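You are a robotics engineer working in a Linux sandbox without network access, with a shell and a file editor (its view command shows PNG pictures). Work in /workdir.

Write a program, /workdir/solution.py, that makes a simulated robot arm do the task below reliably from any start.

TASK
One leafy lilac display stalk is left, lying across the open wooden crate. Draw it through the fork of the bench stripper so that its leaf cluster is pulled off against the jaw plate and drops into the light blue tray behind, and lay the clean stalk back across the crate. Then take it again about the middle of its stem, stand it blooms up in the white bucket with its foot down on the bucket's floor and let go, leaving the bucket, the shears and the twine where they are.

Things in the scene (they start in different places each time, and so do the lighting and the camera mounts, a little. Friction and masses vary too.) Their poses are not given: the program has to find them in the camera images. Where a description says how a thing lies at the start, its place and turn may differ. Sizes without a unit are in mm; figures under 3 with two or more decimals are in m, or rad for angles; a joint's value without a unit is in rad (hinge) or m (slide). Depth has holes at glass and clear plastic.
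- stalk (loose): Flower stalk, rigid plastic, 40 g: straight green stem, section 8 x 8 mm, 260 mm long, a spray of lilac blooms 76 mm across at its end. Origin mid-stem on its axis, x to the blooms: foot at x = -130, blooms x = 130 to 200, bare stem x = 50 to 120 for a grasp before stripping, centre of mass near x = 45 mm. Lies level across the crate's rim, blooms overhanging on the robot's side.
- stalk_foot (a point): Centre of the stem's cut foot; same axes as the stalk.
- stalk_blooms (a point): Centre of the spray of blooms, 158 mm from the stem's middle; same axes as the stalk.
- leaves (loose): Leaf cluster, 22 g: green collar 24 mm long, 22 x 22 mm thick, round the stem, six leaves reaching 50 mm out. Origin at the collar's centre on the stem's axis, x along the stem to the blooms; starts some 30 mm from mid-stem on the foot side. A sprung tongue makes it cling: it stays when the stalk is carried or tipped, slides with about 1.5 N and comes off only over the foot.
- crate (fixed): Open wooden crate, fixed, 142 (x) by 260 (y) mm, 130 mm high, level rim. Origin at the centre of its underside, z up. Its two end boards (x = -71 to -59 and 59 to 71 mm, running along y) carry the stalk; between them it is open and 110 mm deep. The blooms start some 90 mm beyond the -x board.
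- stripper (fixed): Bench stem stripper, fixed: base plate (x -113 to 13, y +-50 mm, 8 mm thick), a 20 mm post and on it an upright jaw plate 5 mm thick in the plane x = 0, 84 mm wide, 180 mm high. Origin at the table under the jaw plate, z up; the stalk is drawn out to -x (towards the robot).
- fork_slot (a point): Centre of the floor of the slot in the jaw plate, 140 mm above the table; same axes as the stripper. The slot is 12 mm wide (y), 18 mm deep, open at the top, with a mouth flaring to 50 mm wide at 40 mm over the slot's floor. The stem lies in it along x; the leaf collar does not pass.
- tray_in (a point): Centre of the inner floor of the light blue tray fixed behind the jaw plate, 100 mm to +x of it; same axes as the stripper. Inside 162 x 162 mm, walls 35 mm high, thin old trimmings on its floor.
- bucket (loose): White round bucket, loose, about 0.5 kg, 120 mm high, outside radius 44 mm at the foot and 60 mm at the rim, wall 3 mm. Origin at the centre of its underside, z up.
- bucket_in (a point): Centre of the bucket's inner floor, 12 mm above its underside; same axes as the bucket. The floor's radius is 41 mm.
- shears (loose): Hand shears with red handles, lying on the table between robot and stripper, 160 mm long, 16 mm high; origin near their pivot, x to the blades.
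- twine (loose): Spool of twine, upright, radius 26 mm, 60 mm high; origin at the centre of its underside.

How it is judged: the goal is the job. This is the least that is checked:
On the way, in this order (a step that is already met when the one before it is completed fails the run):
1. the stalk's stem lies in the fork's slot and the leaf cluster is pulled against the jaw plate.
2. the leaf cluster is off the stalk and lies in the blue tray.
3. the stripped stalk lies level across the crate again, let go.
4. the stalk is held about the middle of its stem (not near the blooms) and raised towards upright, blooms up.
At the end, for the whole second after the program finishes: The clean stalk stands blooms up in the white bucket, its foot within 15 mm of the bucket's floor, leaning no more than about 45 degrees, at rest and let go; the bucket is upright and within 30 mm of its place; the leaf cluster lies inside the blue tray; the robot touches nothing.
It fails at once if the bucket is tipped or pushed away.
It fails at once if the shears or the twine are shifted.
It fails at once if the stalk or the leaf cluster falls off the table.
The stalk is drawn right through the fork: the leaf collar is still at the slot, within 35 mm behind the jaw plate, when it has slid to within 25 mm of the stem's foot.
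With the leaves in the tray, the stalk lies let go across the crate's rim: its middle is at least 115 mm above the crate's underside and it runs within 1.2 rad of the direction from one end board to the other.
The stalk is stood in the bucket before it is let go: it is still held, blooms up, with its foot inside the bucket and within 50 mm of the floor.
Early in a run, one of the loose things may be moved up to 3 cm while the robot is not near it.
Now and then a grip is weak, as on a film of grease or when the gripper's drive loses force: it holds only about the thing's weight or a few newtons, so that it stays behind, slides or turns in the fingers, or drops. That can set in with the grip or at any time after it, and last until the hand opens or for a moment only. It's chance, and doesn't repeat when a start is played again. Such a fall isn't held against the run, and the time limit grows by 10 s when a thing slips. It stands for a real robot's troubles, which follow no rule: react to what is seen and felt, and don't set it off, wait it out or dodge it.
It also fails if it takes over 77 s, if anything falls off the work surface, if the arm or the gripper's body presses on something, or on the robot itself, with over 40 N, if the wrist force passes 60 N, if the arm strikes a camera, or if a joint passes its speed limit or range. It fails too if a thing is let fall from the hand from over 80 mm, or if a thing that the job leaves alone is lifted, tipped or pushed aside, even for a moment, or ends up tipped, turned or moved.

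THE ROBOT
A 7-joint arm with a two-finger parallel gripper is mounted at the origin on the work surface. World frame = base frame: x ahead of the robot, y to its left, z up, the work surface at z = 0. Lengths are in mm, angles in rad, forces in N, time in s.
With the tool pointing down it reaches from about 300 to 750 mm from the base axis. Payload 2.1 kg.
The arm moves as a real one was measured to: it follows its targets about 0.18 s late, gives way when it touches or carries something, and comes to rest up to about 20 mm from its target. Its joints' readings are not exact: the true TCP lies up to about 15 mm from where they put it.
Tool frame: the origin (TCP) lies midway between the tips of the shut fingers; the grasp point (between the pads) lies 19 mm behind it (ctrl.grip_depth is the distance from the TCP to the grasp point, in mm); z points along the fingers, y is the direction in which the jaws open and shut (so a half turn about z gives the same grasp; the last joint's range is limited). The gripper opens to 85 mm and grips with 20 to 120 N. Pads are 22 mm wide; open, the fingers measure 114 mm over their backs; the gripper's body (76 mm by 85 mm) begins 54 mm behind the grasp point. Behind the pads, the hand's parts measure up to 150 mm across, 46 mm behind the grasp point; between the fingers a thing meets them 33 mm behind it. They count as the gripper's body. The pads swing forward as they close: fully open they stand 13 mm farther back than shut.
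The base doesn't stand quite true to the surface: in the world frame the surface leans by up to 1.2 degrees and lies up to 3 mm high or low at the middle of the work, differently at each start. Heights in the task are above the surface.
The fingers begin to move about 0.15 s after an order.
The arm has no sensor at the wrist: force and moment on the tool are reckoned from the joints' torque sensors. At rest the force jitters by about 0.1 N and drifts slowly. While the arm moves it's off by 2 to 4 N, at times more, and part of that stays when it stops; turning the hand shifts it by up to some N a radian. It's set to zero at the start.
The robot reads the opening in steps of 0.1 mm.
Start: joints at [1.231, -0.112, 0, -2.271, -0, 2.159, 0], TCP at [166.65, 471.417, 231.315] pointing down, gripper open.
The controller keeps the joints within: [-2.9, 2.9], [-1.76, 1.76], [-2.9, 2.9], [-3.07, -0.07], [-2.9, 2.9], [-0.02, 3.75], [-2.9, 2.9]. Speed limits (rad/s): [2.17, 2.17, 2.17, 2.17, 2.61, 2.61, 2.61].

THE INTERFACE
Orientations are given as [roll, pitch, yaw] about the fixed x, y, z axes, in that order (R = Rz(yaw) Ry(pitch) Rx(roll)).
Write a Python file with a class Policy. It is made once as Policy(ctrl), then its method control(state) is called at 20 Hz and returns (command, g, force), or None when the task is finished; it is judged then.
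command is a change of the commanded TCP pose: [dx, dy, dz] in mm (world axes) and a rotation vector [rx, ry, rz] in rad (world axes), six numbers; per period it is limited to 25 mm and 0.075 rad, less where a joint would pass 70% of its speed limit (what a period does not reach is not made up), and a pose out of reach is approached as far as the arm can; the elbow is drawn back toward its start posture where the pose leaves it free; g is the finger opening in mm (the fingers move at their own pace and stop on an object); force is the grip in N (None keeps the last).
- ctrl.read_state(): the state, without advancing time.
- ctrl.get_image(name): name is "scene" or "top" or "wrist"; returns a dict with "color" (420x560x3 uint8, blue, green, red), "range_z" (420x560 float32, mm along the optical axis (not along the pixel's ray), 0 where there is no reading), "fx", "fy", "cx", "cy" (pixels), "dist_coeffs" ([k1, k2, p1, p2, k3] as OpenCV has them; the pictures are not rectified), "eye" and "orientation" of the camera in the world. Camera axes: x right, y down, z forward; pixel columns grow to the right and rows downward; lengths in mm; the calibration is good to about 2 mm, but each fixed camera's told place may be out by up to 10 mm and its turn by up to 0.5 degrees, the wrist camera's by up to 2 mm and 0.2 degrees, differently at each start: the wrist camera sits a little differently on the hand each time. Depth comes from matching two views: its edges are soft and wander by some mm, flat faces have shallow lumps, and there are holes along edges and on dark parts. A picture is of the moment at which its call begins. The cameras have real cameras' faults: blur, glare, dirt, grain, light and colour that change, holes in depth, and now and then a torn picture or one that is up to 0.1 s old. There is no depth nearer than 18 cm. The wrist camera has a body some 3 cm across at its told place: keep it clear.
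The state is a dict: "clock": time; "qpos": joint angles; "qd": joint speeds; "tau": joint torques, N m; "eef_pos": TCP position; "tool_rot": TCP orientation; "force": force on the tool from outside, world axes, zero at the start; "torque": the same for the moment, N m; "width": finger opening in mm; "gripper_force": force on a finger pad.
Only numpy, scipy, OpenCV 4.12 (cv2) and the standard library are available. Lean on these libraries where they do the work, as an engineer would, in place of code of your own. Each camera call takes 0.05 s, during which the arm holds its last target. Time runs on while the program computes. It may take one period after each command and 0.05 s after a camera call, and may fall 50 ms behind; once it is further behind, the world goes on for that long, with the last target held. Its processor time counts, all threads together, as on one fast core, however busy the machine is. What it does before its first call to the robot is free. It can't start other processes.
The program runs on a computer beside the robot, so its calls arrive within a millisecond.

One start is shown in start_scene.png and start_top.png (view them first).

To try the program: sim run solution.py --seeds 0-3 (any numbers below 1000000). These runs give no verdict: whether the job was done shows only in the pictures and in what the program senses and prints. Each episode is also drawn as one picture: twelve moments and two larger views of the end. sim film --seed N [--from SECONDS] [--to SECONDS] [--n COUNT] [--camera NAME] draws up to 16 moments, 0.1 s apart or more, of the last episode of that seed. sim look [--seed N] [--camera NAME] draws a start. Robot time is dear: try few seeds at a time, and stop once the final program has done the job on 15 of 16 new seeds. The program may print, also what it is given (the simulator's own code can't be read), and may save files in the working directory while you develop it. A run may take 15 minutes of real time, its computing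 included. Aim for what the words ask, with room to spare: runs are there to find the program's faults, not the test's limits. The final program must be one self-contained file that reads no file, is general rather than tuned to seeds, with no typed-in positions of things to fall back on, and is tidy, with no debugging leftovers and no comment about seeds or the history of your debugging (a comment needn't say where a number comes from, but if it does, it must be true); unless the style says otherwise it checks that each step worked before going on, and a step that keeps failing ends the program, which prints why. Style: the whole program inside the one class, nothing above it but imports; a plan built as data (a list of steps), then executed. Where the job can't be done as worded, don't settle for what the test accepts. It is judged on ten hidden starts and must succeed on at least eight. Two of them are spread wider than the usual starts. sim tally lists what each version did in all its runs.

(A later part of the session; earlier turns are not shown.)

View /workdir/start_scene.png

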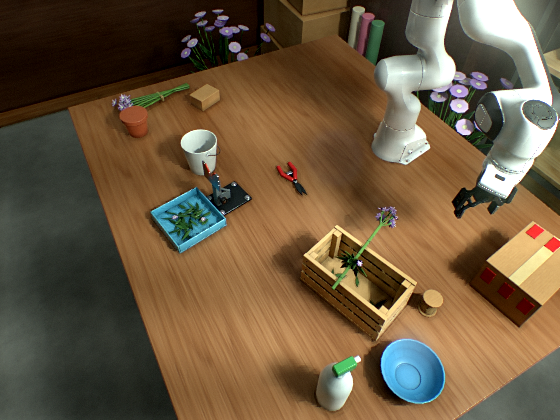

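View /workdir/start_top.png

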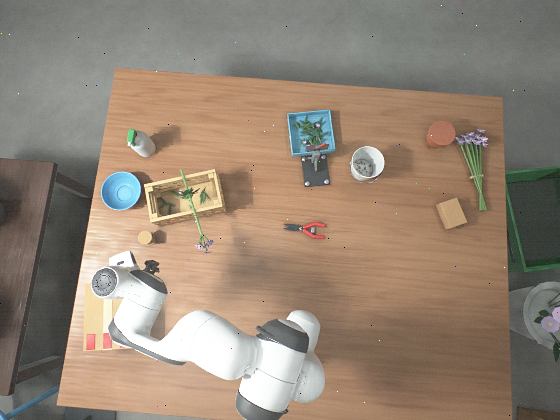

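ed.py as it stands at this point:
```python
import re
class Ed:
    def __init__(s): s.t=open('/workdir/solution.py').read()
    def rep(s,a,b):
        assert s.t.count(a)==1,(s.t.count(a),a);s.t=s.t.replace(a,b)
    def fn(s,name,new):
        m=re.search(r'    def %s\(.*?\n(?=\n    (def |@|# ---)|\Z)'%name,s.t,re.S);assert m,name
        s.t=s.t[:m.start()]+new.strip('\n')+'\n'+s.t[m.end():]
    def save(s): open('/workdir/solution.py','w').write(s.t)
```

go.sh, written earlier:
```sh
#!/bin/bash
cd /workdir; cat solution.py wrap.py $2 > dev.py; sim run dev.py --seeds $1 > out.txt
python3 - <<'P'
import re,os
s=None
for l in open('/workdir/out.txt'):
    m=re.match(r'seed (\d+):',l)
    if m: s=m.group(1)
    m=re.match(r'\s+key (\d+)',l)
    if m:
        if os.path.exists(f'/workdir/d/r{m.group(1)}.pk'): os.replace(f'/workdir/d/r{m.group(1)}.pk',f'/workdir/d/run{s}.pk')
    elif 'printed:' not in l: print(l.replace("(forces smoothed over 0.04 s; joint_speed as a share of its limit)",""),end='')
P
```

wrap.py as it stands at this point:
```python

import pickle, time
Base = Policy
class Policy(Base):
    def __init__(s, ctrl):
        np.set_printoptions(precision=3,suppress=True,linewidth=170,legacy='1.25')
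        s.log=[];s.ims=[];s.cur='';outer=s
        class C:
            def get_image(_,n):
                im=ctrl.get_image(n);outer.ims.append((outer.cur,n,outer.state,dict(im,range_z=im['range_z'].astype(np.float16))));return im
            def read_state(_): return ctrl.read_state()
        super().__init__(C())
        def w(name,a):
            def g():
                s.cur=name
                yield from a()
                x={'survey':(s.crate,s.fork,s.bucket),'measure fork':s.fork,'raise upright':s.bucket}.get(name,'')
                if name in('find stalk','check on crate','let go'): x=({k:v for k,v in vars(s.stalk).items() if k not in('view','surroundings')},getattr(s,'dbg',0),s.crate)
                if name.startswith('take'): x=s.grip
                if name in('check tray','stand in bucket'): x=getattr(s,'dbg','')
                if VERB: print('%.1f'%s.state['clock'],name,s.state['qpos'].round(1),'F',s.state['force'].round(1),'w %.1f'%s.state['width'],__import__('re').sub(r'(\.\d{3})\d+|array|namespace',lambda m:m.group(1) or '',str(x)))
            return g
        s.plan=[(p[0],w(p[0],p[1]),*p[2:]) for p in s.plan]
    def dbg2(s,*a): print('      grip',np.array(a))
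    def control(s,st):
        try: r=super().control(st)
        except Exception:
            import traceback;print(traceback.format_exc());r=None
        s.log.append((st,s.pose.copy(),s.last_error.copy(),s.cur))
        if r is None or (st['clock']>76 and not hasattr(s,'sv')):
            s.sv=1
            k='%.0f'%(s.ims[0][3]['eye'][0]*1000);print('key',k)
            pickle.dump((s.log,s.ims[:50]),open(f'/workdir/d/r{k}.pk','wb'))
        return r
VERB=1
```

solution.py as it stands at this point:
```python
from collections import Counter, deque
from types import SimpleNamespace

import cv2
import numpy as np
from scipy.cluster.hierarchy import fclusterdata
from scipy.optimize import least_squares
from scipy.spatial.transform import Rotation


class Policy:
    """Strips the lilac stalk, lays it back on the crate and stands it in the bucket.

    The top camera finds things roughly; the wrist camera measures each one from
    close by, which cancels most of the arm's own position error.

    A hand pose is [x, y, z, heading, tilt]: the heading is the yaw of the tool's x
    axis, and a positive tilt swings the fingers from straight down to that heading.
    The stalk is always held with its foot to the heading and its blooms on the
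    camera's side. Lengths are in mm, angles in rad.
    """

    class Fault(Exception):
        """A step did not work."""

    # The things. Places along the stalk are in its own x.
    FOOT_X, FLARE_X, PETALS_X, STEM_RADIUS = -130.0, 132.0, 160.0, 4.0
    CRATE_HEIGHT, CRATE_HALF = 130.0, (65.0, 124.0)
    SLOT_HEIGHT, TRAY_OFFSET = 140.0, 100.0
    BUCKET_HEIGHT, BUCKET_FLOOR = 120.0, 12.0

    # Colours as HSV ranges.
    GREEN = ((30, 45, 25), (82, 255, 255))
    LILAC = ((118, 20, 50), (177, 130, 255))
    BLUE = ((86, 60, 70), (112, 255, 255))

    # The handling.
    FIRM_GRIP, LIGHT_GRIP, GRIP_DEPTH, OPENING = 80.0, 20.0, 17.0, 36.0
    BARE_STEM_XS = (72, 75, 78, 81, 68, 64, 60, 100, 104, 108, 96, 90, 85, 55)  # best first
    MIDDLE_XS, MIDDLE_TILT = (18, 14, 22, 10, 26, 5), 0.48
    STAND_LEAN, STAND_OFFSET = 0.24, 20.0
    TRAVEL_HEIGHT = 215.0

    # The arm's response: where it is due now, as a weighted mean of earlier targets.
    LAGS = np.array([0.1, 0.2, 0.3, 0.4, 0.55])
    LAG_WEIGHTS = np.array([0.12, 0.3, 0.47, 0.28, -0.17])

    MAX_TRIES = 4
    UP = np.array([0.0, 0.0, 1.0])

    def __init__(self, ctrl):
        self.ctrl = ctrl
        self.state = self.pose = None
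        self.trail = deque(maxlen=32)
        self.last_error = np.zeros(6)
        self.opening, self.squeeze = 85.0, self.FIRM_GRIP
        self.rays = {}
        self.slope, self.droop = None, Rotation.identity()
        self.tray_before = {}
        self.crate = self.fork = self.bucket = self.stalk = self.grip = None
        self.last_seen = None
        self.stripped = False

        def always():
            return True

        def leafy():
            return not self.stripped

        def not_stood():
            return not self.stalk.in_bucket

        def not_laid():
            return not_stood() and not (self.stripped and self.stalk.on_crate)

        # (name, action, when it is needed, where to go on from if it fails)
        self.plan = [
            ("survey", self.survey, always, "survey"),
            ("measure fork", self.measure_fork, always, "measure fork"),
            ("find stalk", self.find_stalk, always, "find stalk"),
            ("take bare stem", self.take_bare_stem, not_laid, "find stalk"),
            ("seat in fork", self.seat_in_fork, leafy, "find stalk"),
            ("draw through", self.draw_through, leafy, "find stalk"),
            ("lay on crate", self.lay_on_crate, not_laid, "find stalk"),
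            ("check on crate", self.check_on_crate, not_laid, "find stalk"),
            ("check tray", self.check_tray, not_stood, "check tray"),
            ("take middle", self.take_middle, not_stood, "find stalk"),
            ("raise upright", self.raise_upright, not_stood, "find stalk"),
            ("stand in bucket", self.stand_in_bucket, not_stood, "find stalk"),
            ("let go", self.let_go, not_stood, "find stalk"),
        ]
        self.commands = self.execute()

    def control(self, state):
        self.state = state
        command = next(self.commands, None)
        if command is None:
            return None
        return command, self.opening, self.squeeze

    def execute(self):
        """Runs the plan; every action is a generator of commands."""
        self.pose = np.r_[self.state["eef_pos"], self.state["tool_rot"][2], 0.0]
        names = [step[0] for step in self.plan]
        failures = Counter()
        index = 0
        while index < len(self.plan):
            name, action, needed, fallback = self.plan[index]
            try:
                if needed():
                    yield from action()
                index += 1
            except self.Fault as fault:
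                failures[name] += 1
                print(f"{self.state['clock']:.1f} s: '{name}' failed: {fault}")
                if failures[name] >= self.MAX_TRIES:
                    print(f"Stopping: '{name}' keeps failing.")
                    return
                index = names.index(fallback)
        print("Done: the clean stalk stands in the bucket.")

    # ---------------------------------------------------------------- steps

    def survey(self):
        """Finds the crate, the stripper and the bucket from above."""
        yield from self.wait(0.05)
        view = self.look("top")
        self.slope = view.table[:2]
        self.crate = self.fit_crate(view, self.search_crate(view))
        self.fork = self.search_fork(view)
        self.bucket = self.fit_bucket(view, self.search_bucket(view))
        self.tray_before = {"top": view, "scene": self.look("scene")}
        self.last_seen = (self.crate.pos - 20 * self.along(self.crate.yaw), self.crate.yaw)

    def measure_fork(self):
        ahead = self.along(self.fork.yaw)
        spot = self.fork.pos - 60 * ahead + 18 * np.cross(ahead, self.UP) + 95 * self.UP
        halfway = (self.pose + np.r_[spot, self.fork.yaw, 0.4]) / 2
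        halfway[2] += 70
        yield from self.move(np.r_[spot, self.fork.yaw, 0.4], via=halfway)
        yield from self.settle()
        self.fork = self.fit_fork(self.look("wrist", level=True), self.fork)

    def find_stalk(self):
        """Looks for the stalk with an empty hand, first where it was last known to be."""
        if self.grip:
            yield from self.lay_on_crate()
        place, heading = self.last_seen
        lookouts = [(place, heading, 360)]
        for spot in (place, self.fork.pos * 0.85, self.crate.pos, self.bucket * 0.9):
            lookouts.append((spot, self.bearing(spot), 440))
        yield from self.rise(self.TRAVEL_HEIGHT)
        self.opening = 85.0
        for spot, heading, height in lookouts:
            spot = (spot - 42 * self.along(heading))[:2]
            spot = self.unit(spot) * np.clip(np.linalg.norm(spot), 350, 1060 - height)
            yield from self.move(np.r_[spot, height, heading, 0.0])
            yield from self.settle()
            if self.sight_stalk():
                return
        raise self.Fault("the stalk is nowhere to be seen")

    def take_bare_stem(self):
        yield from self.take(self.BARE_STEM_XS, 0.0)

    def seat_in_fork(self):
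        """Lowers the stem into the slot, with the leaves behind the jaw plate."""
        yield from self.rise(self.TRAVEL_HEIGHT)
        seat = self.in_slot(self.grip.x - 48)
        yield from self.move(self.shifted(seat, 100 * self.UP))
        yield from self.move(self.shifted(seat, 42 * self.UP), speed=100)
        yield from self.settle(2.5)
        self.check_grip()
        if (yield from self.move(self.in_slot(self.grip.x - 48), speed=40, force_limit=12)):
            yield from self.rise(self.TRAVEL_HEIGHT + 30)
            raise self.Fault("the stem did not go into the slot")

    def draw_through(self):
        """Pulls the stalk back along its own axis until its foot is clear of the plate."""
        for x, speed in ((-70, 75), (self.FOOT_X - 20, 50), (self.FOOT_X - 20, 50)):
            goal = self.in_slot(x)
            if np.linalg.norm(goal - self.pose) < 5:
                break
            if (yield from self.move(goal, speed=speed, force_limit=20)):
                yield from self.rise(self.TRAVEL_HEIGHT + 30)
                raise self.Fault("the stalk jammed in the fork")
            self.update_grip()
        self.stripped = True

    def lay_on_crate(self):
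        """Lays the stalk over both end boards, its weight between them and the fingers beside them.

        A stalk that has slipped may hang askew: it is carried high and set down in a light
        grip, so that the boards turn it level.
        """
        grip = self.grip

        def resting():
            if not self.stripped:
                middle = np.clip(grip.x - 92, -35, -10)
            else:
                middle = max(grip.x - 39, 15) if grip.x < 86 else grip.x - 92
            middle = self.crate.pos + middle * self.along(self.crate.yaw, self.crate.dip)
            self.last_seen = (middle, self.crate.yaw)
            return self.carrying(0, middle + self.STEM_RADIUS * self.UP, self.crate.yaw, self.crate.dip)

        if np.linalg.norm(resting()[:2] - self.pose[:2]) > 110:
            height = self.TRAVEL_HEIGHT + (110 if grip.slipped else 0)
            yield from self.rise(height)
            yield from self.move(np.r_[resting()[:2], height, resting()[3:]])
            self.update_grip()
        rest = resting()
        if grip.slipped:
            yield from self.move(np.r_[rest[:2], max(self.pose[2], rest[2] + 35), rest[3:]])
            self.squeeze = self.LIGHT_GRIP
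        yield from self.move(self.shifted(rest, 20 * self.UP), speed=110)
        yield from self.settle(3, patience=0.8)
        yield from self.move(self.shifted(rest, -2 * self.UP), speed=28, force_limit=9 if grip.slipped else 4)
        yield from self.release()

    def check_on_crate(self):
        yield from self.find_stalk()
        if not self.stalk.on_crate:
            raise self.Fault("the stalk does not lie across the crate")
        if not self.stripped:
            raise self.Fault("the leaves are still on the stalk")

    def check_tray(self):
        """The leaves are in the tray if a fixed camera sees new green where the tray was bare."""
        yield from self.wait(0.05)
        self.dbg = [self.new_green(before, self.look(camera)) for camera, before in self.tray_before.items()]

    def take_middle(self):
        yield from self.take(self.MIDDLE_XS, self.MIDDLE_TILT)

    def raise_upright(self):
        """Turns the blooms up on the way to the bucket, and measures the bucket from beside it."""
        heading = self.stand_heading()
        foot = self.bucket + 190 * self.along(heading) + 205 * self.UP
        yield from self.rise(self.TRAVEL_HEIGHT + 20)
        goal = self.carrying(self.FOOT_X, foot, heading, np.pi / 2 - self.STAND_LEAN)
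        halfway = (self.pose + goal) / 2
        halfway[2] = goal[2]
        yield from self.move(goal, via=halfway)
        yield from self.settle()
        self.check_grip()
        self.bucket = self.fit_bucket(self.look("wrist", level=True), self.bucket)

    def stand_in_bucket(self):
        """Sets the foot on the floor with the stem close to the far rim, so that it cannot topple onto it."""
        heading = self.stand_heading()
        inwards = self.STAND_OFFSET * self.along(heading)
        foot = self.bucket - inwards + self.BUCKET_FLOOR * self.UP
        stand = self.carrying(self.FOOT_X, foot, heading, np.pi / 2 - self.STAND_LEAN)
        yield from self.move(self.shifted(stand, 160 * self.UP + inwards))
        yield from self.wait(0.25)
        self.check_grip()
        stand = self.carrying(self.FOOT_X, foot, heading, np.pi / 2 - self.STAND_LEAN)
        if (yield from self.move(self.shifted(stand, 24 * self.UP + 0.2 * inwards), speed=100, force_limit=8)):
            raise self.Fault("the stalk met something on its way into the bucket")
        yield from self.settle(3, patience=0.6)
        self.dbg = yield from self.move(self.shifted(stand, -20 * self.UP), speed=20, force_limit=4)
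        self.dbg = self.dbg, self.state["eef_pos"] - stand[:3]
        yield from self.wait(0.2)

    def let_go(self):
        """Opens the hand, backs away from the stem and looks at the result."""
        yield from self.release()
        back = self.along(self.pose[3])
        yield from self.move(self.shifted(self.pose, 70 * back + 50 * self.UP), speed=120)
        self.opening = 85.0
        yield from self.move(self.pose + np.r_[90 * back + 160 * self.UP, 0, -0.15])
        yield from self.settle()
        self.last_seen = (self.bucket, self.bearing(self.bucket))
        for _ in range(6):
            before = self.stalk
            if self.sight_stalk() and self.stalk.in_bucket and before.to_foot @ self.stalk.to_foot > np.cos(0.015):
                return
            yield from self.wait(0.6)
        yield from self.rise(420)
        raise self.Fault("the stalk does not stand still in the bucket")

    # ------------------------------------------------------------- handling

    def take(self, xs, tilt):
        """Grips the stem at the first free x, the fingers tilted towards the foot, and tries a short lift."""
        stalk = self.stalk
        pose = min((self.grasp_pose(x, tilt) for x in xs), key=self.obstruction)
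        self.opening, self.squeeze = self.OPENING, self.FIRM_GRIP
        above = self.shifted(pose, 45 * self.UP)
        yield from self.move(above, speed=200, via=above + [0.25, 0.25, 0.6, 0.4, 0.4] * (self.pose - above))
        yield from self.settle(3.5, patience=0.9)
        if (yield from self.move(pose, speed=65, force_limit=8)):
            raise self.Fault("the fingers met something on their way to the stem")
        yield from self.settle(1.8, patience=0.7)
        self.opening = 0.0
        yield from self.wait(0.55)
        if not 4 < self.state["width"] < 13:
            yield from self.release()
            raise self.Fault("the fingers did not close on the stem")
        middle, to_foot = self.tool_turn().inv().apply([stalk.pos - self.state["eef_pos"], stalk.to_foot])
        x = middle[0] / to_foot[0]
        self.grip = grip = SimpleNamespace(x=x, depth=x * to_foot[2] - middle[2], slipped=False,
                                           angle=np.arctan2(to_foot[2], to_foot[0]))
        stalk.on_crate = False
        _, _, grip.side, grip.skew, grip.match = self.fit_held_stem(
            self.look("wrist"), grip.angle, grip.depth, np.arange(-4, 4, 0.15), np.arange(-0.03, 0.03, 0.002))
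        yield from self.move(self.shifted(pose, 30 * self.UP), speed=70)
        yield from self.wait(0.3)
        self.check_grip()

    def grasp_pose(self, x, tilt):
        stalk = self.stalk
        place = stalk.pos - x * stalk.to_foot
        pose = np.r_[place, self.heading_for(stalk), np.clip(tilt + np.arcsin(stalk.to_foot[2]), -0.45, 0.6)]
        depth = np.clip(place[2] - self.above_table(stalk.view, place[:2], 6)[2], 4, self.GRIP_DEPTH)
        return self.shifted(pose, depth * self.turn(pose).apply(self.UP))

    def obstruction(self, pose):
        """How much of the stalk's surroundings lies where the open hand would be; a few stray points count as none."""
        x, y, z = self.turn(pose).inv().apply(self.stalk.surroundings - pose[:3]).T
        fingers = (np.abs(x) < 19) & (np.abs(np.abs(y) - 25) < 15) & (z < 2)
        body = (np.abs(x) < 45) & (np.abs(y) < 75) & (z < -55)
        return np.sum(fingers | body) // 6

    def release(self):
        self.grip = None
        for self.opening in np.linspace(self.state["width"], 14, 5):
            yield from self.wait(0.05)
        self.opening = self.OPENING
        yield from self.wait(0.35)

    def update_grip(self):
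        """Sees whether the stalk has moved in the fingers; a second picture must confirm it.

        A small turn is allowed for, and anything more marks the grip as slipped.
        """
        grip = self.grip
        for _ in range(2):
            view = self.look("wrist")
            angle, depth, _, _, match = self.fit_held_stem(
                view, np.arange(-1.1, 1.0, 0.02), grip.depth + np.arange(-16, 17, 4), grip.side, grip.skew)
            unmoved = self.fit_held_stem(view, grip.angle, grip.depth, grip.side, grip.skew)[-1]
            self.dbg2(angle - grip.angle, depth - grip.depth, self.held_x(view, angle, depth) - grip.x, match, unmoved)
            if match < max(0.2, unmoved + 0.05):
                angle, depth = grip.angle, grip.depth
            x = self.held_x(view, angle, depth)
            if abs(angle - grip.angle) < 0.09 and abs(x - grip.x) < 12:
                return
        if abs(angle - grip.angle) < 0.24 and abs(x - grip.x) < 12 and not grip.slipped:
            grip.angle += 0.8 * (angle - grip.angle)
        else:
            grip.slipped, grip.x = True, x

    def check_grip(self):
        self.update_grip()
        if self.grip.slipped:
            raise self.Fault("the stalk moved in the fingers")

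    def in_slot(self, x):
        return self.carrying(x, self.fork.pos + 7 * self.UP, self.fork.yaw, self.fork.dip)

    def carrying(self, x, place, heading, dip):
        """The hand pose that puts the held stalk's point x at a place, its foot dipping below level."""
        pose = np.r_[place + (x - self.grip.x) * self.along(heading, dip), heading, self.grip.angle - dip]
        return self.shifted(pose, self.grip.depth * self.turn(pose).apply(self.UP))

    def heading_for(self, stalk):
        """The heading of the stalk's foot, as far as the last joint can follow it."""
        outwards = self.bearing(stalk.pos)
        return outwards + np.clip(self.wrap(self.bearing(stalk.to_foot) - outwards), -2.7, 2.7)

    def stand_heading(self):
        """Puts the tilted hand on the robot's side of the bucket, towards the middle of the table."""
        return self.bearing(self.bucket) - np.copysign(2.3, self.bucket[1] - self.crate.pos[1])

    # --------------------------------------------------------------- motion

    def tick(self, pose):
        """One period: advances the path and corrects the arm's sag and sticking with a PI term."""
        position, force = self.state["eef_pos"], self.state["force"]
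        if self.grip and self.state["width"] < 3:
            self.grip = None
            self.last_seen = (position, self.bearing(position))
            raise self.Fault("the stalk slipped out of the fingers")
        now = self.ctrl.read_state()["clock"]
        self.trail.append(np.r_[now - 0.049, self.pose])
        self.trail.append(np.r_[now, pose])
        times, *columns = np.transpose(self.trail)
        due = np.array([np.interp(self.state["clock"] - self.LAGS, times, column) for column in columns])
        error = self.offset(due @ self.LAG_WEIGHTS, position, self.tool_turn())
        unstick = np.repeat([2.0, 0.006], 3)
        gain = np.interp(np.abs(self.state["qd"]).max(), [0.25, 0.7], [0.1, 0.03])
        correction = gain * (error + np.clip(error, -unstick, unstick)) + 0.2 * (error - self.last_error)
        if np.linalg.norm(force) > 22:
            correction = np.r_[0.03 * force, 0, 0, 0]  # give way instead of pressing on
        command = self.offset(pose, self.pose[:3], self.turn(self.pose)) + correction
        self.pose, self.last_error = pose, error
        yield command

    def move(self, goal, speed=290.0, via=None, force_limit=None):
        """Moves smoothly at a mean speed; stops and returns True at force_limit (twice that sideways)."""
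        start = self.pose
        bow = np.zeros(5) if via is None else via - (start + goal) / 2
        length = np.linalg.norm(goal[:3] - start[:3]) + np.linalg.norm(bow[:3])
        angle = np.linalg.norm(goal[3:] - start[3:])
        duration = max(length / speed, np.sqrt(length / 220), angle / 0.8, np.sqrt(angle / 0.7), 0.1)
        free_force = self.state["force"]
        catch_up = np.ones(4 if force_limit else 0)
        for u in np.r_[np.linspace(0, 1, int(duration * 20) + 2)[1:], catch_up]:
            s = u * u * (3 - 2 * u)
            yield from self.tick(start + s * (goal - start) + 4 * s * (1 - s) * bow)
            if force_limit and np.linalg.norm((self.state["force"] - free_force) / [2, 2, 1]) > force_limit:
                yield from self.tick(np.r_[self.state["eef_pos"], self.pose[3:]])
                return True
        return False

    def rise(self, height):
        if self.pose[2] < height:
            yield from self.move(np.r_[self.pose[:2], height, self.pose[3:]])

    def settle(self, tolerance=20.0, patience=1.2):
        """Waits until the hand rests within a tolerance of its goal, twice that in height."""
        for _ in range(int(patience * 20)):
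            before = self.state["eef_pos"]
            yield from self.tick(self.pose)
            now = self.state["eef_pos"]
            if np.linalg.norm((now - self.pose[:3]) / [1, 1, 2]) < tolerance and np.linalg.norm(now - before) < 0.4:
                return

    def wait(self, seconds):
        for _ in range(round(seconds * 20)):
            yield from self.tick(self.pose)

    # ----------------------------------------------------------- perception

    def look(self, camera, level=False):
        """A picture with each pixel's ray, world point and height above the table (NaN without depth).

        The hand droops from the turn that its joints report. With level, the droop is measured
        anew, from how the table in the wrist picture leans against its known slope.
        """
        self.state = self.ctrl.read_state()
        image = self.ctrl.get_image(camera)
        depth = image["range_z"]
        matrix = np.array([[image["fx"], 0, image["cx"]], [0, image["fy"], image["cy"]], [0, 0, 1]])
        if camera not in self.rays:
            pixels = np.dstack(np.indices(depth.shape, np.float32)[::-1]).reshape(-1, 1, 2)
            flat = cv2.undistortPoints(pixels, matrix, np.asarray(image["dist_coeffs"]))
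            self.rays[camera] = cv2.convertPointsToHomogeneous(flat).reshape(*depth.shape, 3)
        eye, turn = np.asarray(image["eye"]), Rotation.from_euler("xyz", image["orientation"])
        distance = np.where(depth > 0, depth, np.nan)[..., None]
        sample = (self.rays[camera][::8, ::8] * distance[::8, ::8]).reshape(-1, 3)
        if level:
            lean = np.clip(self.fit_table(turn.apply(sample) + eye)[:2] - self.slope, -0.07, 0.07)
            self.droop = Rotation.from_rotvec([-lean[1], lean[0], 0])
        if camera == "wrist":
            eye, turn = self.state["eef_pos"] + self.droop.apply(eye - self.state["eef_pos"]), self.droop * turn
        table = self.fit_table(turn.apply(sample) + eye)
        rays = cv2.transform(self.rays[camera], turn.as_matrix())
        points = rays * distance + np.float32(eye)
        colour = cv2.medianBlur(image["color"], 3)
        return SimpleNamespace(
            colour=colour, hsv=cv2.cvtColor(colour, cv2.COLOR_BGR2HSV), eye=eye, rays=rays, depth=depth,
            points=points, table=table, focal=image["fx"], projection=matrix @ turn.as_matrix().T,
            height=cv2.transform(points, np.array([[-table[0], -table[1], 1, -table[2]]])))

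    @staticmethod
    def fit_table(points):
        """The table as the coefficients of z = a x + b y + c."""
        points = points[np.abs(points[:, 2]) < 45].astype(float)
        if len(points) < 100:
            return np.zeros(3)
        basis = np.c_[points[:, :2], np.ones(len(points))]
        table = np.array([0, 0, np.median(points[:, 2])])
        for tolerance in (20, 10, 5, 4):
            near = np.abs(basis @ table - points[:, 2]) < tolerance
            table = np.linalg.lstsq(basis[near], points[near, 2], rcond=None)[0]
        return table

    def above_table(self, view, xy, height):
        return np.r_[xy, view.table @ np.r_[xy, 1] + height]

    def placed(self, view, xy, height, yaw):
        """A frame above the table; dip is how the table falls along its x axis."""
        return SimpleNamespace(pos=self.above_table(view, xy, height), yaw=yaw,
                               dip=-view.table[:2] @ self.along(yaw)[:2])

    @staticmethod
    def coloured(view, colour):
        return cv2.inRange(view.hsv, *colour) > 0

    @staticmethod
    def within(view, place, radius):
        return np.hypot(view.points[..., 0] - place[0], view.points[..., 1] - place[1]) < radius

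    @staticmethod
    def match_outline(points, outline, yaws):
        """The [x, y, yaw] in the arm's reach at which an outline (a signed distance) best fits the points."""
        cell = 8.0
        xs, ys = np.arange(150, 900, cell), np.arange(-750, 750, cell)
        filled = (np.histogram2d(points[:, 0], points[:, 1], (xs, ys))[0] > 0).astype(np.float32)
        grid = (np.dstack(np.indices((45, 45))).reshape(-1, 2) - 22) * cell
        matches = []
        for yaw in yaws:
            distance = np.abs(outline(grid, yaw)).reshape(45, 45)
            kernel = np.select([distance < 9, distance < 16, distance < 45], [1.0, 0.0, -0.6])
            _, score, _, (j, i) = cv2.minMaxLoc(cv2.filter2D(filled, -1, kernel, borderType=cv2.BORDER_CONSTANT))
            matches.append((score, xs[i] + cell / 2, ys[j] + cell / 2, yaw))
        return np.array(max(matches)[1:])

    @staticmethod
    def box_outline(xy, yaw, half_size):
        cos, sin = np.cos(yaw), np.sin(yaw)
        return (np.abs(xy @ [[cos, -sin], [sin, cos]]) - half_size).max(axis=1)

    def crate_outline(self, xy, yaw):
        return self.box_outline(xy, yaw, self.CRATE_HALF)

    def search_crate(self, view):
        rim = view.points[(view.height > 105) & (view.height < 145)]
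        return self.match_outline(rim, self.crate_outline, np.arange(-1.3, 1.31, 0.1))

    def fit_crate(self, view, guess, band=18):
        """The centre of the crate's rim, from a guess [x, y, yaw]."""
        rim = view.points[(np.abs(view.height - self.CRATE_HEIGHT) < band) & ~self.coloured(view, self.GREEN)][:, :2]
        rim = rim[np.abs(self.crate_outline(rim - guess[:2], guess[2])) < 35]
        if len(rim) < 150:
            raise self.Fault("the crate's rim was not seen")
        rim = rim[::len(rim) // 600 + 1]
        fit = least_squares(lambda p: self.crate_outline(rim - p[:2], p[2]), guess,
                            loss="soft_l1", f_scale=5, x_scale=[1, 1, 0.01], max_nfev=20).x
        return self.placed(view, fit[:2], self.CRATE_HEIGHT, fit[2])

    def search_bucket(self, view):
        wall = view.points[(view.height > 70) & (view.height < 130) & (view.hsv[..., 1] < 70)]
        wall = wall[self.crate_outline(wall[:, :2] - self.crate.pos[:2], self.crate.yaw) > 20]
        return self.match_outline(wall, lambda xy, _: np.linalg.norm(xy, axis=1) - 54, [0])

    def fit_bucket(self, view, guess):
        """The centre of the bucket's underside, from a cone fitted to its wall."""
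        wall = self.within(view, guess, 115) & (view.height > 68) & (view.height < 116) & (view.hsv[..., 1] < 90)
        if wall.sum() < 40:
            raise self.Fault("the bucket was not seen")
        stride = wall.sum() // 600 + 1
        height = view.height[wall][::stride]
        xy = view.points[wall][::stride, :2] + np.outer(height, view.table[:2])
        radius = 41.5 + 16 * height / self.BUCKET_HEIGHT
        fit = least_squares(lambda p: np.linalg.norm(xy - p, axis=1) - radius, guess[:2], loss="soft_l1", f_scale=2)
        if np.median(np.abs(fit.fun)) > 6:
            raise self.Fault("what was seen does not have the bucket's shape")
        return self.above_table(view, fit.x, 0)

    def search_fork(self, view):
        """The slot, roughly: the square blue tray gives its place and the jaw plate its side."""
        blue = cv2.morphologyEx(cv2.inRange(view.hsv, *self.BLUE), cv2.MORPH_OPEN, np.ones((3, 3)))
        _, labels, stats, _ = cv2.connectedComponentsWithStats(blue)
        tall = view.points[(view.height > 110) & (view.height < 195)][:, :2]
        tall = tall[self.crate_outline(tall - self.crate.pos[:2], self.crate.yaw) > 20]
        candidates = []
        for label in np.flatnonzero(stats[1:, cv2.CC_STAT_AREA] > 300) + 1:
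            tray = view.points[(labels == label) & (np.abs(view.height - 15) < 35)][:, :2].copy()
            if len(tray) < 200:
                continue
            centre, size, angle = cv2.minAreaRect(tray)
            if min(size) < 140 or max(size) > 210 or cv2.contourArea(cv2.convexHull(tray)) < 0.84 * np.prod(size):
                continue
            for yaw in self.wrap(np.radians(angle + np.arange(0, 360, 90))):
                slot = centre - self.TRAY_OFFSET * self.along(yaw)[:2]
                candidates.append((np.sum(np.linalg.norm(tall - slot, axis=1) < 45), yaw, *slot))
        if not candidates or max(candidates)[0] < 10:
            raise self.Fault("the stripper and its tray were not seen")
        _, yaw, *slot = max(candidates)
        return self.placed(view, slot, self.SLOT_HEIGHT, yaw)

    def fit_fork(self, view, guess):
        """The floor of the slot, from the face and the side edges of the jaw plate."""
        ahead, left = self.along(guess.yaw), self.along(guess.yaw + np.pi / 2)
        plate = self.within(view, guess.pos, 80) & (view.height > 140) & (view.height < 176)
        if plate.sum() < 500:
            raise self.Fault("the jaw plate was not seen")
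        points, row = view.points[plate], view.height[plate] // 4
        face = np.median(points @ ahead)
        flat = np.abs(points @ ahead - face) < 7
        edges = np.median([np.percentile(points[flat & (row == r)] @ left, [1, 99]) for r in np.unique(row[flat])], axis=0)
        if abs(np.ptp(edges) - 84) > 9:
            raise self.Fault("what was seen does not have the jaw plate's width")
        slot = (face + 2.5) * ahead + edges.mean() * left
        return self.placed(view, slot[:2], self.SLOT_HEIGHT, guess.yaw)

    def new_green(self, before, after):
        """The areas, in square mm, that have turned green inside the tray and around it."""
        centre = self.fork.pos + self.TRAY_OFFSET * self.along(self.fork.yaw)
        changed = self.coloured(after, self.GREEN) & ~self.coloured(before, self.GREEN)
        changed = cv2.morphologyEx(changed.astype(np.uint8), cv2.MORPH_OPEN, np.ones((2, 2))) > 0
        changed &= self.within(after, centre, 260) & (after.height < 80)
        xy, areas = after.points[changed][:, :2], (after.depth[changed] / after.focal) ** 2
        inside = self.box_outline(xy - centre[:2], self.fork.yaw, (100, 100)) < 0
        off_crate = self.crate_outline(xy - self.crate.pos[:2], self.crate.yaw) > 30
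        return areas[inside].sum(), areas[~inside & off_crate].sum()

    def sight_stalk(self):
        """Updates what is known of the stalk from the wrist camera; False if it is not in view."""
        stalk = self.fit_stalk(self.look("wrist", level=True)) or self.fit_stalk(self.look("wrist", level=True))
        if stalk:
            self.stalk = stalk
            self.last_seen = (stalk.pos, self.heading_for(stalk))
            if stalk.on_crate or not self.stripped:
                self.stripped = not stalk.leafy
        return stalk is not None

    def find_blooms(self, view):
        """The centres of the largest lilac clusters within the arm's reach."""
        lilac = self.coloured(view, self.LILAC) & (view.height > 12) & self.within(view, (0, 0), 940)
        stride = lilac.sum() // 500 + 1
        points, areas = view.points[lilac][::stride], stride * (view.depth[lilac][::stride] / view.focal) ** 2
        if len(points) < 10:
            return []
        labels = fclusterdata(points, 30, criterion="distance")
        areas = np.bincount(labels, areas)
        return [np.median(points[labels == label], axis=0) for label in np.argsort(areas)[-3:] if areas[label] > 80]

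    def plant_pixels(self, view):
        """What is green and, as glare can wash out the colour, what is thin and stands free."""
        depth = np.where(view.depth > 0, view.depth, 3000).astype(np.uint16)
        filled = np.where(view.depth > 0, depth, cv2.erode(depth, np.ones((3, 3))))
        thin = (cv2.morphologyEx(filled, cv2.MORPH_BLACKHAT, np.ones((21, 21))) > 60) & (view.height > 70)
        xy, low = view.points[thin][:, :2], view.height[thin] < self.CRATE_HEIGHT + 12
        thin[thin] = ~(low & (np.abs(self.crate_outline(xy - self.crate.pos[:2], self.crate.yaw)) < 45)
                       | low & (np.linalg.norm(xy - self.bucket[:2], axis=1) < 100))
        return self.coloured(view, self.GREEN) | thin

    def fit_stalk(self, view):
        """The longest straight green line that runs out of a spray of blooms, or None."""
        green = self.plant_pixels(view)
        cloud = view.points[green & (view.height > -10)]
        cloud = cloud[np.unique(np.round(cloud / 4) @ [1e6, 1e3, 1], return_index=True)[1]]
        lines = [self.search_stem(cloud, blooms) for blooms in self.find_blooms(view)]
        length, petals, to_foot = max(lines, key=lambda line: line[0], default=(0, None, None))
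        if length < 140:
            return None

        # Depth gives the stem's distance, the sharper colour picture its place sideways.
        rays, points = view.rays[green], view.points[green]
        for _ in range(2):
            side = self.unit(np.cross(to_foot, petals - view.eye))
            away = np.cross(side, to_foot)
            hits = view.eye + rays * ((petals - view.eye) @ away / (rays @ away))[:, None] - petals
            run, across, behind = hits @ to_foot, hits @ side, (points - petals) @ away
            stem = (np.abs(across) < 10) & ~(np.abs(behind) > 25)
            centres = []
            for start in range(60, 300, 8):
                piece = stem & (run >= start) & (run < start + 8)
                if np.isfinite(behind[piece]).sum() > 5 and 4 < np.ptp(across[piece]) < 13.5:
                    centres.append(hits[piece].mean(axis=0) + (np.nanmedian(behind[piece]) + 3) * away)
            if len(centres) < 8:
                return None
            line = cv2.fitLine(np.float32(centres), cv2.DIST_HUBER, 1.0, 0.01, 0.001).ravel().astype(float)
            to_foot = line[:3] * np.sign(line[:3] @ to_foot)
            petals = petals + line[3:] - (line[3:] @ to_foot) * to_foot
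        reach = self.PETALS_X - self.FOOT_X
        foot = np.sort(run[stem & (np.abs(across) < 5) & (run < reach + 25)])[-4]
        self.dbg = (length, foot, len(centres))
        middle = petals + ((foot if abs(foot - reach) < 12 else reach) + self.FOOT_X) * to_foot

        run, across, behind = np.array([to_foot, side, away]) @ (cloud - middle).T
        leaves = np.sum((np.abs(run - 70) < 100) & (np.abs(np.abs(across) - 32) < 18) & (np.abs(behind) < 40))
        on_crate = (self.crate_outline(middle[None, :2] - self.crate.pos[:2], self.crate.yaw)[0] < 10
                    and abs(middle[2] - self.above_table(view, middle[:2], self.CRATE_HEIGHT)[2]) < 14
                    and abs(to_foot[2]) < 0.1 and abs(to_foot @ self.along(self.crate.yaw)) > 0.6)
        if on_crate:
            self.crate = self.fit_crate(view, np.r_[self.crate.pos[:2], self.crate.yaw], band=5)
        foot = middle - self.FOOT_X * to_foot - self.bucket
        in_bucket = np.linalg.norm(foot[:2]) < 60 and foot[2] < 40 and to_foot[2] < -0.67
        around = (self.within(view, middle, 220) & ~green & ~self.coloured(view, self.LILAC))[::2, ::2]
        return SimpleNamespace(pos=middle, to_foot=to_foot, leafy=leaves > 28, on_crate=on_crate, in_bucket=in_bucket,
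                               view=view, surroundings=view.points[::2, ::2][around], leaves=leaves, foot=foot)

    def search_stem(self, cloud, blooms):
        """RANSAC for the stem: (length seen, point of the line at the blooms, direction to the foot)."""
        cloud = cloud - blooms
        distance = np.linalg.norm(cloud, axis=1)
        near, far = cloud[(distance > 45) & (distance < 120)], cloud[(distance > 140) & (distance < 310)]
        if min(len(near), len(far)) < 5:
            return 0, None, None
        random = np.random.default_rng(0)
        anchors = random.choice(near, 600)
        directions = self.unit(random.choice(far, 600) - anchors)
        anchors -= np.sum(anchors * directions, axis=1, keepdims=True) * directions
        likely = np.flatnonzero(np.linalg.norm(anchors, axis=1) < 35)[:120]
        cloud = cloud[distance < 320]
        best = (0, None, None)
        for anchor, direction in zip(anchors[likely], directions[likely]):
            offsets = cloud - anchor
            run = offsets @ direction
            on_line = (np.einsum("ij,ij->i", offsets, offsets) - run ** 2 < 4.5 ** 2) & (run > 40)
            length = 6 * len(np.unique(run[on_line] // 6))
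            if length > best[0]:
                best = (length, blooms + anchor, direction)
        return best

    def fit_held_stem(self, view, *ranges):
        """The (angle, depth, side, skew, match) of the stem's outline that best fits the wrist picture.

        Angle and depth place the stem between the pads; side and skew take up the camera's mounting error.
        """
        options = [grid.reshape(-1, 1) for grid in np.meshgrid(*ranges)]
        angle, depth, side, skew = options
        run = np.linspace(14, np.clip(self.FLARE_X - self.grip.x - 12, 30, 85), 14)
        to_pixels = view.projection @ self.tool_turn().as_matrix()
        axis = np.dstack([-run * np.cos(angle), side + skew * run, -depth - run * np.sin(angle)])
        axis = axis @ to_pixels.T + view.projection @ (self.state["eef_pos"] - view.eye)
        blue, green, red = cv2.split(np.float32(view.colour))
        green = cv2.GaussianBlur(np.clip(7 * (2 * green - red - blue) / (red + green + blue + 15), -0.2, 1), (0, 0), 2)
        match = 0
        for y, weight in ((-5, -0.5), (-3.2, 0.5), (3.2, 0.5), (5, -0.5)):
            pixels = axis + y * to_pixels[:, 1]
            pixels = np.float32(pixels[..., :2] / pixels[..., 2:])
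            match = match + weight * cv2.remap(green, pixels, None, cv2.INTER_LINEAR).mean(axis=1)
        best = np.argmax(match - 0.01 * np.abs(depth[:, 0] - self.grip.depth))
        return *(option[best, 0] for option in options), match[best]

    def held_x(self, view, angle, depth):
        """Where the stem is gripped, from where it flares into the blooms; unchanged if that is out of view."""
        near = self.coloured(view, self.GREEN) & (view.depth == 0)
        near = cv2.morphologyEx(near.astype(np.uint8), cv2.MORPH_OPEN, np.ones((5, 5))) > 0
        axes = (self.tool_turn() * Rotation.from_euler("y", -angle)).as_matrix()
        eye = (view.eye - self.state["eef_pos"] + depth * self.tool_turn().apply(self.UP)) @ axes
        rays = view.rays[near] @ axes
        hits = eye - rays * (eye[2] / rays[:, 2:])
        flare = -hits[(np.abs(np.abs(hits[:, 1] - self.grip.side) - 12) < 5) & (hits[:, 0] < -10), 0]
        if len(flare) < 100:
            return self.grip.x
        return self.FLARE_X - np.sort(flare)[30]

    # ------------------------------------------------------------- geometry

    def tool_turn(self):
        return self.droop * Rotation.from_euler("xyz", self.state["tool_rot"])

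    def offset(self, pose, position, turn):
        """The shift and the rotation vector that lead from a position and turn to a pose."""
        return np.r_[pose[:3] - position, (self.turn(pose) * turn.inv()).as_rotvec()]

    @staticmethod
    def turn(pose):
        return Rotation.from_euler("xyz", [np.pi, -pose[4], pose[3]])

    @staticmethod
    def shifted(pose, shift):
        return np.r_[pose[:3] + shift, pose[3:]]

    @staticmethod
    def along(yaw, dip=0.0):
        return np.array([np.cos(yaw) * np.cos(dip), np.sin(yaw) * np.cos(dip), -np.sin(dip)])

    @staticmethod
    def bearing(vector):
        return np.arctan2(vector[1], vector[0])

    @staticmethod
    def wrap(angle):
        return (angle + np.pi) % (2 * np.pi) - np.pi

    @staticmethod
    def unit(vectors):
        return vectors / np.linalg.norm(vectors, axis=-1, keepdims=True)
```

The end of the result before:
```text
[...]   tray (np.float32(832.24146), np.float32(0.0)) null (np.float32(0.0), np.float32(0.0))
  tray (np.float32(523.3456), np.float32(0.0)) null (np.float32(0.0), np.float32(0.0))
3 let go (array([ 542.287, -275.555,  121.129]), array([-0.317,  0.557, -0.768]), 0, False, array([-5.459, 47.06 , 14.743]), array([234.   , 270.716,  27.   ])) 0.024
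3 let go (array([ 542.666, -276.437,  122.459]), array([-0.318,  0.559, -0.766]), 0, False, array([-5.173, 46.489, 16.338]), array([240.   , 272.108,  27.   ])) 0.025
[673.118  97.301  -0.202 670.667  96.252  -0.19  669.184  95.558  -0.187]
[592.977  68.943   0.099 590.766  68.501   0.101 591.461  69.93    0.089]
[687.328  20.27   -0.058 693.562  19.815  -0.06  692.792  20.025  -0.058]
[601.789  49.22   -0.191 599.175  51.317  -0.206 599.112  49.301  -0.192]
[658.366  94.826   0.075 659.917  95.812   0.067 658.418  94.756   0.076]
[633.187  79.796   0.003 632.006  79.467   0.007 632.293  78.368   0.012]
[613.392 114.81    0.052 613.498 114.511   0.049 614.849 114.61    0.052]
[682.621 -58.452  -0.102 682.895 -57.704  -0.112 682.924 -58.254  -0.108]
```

```bash
cd /workdir; cat > e3.py <<'E'
from ed import *
e=Ed()
e.fn('check_tray','''
    def check_tray(self):
        """The fixed cameras must see new green in the tray rather than beside it."""
        yield from self.wait(0.05)
        inside, outside = np.sum([self.new_green(before, self.look(camera))
                                  for camera, before in self.tray_before.items()], axis=0)
        self.dbg = inside, outside
        if inside < max(outside, 100):
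            raise self.Fault("the leaves are not seen in the tray")
''')
e.rep("self.last_seen = (self.bucket, self.bearing(self.bucket))","self.last_seen = (self.bucket - 110 * back, self.bearing(self.bucket))")
e.rep("132.0, 160.0, 4.0","132.0, 162.0, 4.0")
e.save()
t=open('wrap.py').read()
t=t.replace("def dbg2(s,*a): print('      grip',np.array(a))","def dbg2(s,*a):\n        s.G.append(a)\n        if abs(a[0])>.085 or abs(a[2])>10: print('      grip',s.cur,round(s.state['clock'],1),np.array(a))").replace("s.log=[];","s.log=[];s.G=[];")
t=t.replace("                if VERB:","""                if not VERB:
                    k=s.stalk;y=None
                    if name in('find stalk','check on crate'): y=('c',np.array([(k.pos-s.crate.pos)@s.along(s.crate.yaw),k.pos[2]-s.crate.pos[2],*s.dbg,k.leaves]).round(),k.on_crate)
                    if name[:4]=='take': y=np.array([s.grip.x,s.grip.depth,s.grip.match])
                    if name in('check tray','stand in bucket'): y=s.dbg
                    if name=='let go': y=('lean',round(np.degrees(np.arccos(-k.to_foot[2])),1),k.foot.round())
                    if y is not None: s.S.append('%.1f %s %s'%(s.state['clock'],name,str(y).replace('array','')))
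                if VERB:""").replace("s.G=[];","s.G=[];s.S=[];").replace("VERB=1","VERB=0").replace("            s.sv=1\n","            s.sv=1;print(' | '.join(s.S).replace('  ',''))\n            if s.G: print('G',np.min(s.G,0),np.max(s.G,0))\n")
open('wrap.py','w').write(t)
E
python3 e3.py; ./go.sh 4-11
```

```text
seed 4: ran (42.95 s)
  peaks : {'wrist_N': 7.17, 'joint_speed': 0.65}
    Done: the clean stalk stands in the bucket.
    4.8 find stalk ('c', ([-29., 4., 246., 294.,24., 242.]), True) | 9.3 take bare stem [72.175 16.5480.609] | 24.7 check on crate ('c', ([ 32., 3., 264., 294.,30., 0.]), True) | 24.9 check tray (2802.4338, 0.0) | 29.8 take middle [13.9615.5460.343] | 38.2 stand in bucket (True, ([1.196, 0.466, 1.685])) | 41.6 let go ('lean', 40.5, ([ -3., -34.,17.]))
    G [-0.007  0.     0.     0.37   0.369] [0.056 0.    7.08  0.703 0.696]
seed 5: ran (43.65 s)
  peaks : {'wrist_N': 7.64, 'joint_speed': 0.67}
    Done: the clean stalk stands in the bucket.
    5.2 find stalk ('c', ([-25., 5., 240., 291.,20., 257.]), True) | 10.2 take bare stem [70.552 16.1690.788] | 25.4 check on crate ('c', ([ 29., 4., 264., 293.,27., 1.]), True) | 25.6 check tray (2240.4448, 126.58684) | 29.9 take middle [16.748 17.8840.734] | 38.9 stand in bucket (True, ([ 0.631, -1.539, -3.072])) | 42.3 let go ('lean', 42.2, ([-11.,37.,17.]))
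    G [-0.024  0.     0.     0.631  0.625] [0.013 0.    3.855 0.801 0.789]
seed 6: ran (44.55 s, 0.05 s of it while the program computed)
  peaks : {'wrist_N': 5.7, 'joint_speed': 0.58}
          grip raise upright 35.0 [-0.106 -4.     0.     0.675  0.12 ]
          grip raise upright 35.0 [-0.106 -4.     0.     0.673  0.111]
    Done: the clean stalk stands in the bucket.
    5.2 find stalk ('c', ([-33., 4., 240., 291.,24., 290.]), True) | 10.2 take bare stem [71.897 16.4580.704] | 26.2 check on crate ('c', ([ 31., 3., 264., 290.,29., 0.]), True) | 26.4 check tray (2221.379, 0.0) | 31.4 take middle [14.923 15.9750.567] | 39.8 stand in bucket (True, ([ 0.166, -0.865,2.785])) | 43.2 let go ('lean', 41.0, ([ -2., -38.,15.]))
    G [-0.106 -4.     0.     0.538  0.111] [0.053 0.    6.431 0.711 0.708]
seed 7: ran (44.25 s, 0.05 s of it while the program computed)
  peaks : {'wrist_N': 7.77, 'joint_speed': 0.59}
          grip seat in fork 13.8 [ 0.137  0.    -1.322  0.471  0.424]
          grip draw through 18.6 [ 0.117  0.    -1.978  0.672  0.592]
          grip draw through 18.6 [ 0.117  0.    -1.975  0.671  0.59 ]
    Done: the clean stalk stands in the bucket.
    5.4 find stalk ('c', ([-26., 4., 252., 299.,19., 273.]), True) | 10.3 take bare stem [72.485 16.1080.544] | 25.4 check on crate ('c', ([ 30., 4., 264., 295.,25., 0.]), True) | 25.6 check tray (1554.0159, 8.100019) | 29.9 take middle [15.771 17.1390.319] | 39.5 stand in bucket (True, ([ 0.77 , -0.013, -5.274])) | 42.9 let go ('lean', 40.9, ([-10.,30.,22.]))
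    G [-0.017  0.    -1.978  0.326  0.326] [0.137 0.    0.    0.672 0.592]
seed 8: ran (42.9 s, 0.05 s of it while the program computed)
  peaks : {'wrist_N': 6.93, 'joint_speed': 0.59}
    Done: the clean stalk stands in the bucket.
    5.0 find stalk ('c', ([-32., 3., 234., 287.,25., 219.]), True) | 9.8 take bare stem [71.225 16.3830.716] | 24.9 check on crate ('c', ([ 33., 3., 264., 292.,29., 0.]), True) | 25.1 check tray (1971.7882, 97.18297) | 29.4 take middle [15.496 17.4260.668] | 38.1 stand in bucket (True, ([1.378, 0.095, 0.41 ])) | 41.5 let go ('lean', 41.5, ([ -2., -38.,13.]))
    G [-0.025  0.     0.     0.578  0.577] [0.052 0.    9.121 0.745 0.718]
seed 9: ran (51.21 s, 0.06 s of it while the program computed)
  peaks : {'wrist_N': 5.31, 'joint_speed': 0.58}
    46.3 s: 'let go' failed: the stalk does not stand still in the bucket
    Done: the clean stalk stands in the bucket.
    4.7 find stalk ('c', ([-32., 4., 234., 285.,24., 271.]), True) | 9.7 take bare stem [72.562 15.9750.504] | 24.4 check on crate ('c', ([ 33., 3., 258., 292.,29., 0.]), True) | 24.5 check tray (1399.9766, 0.0) | 29.5 take middle [14.718 17.0870.426] | 38.8 stand in bucket (True, ([ 1.062, -0.491, -2.639])) | 49.9 find stalk ('c', ([-42., -13., 192., 226.,19., 0.]), False)
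    G [-0.005  0.     0.     0.422  0.41 ] [0.076 0.    7.011 0.711 0.705]
seed 10: ran (44.21 s, 0.06 s of it while the program computed)
  peaks : {'wrist_N': 7.22, 'joint_speed': 0.58}
          grip seat in fork 13.9 [0.098 0.    7.506 0.613 0.584]
    Done: the clean stalk stands in the bucket.
    5.4 find stalk ('c', ([-26., 4., 240., 292.,24., 202.]), True) | 10.4 take bare stem [72.946 16.1230.748] | 25.9 check on crate ('c', ([ 33., 3., 264., 293.,29., 0.]), True) | 26.0 check tray (2224.4326, 0.0) | 31.0 take middle [14.209 15.2130.574] | 39.5 stand in bucket (True, ([1.534, 0.08 , 1.151])) | 42.9 let go ('lean', 40.0, ([ -7., -36.,13.]))
    G [-0.027  0.     0.     0.59   0.581] [0.098 0.    7.506 0.852 0.823]
seed 11: ran (43.65 s)
  peaks : {'wrist_N': 6.77, 'joint_speed': 0.61}
    0.1 s: 'survey' failed: the stripper and its tray were not seen
    0.1 s: 'survey' failed: the stripper and its tray were not seen
          grip seat in fork 13.9 [-0.19   0.     9.359  0.396  0.358]
    Done: the clean stalk stands in the bucket.
    5.4 find stalk ('c', ([-27., 3., 240., 295.,25., 220.]), True) | 10.0 take bare stem [69.051 16.0530.55 ] | 25.8 check on crate ('c', ([ 26., 4., 264., 295.,30., 0.]), True) | 25.9 check tray (448.28586, 0.0) | 30.9 take middle [14.763 17.19 0.335] | 39.1 stand in bucket (True, ([-1.287, -1.545,2.451])) | 42.3 let go ('lean', 40.9, ([ -6., -34.,17.]))
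    G [-0.19   0.     0.     0.36   0.353] [0.07  0.    9.359 0.639 0.616]
seed 4 drawn, picture: /workdir/pics/film_22_4.png
seed 5 drawn, picture: /workdir/pics/film_22_5.png
seed 6 drawn, picture: /workdir/pics/film_22_6.png
seed 7 drawn, picture: /workdir/pics/film_22_7.png
seed 8 drawn, picture: /workdir/pics/film_22_8.png
seed 9 drawn, picture: /workdir/pics/film_22_9.png
seed 10 drawn, picture: /workdir/pics/film_22_10.png
seed 11 drawn, picture: /workdir/pics/film_22_11.png
8 run
```

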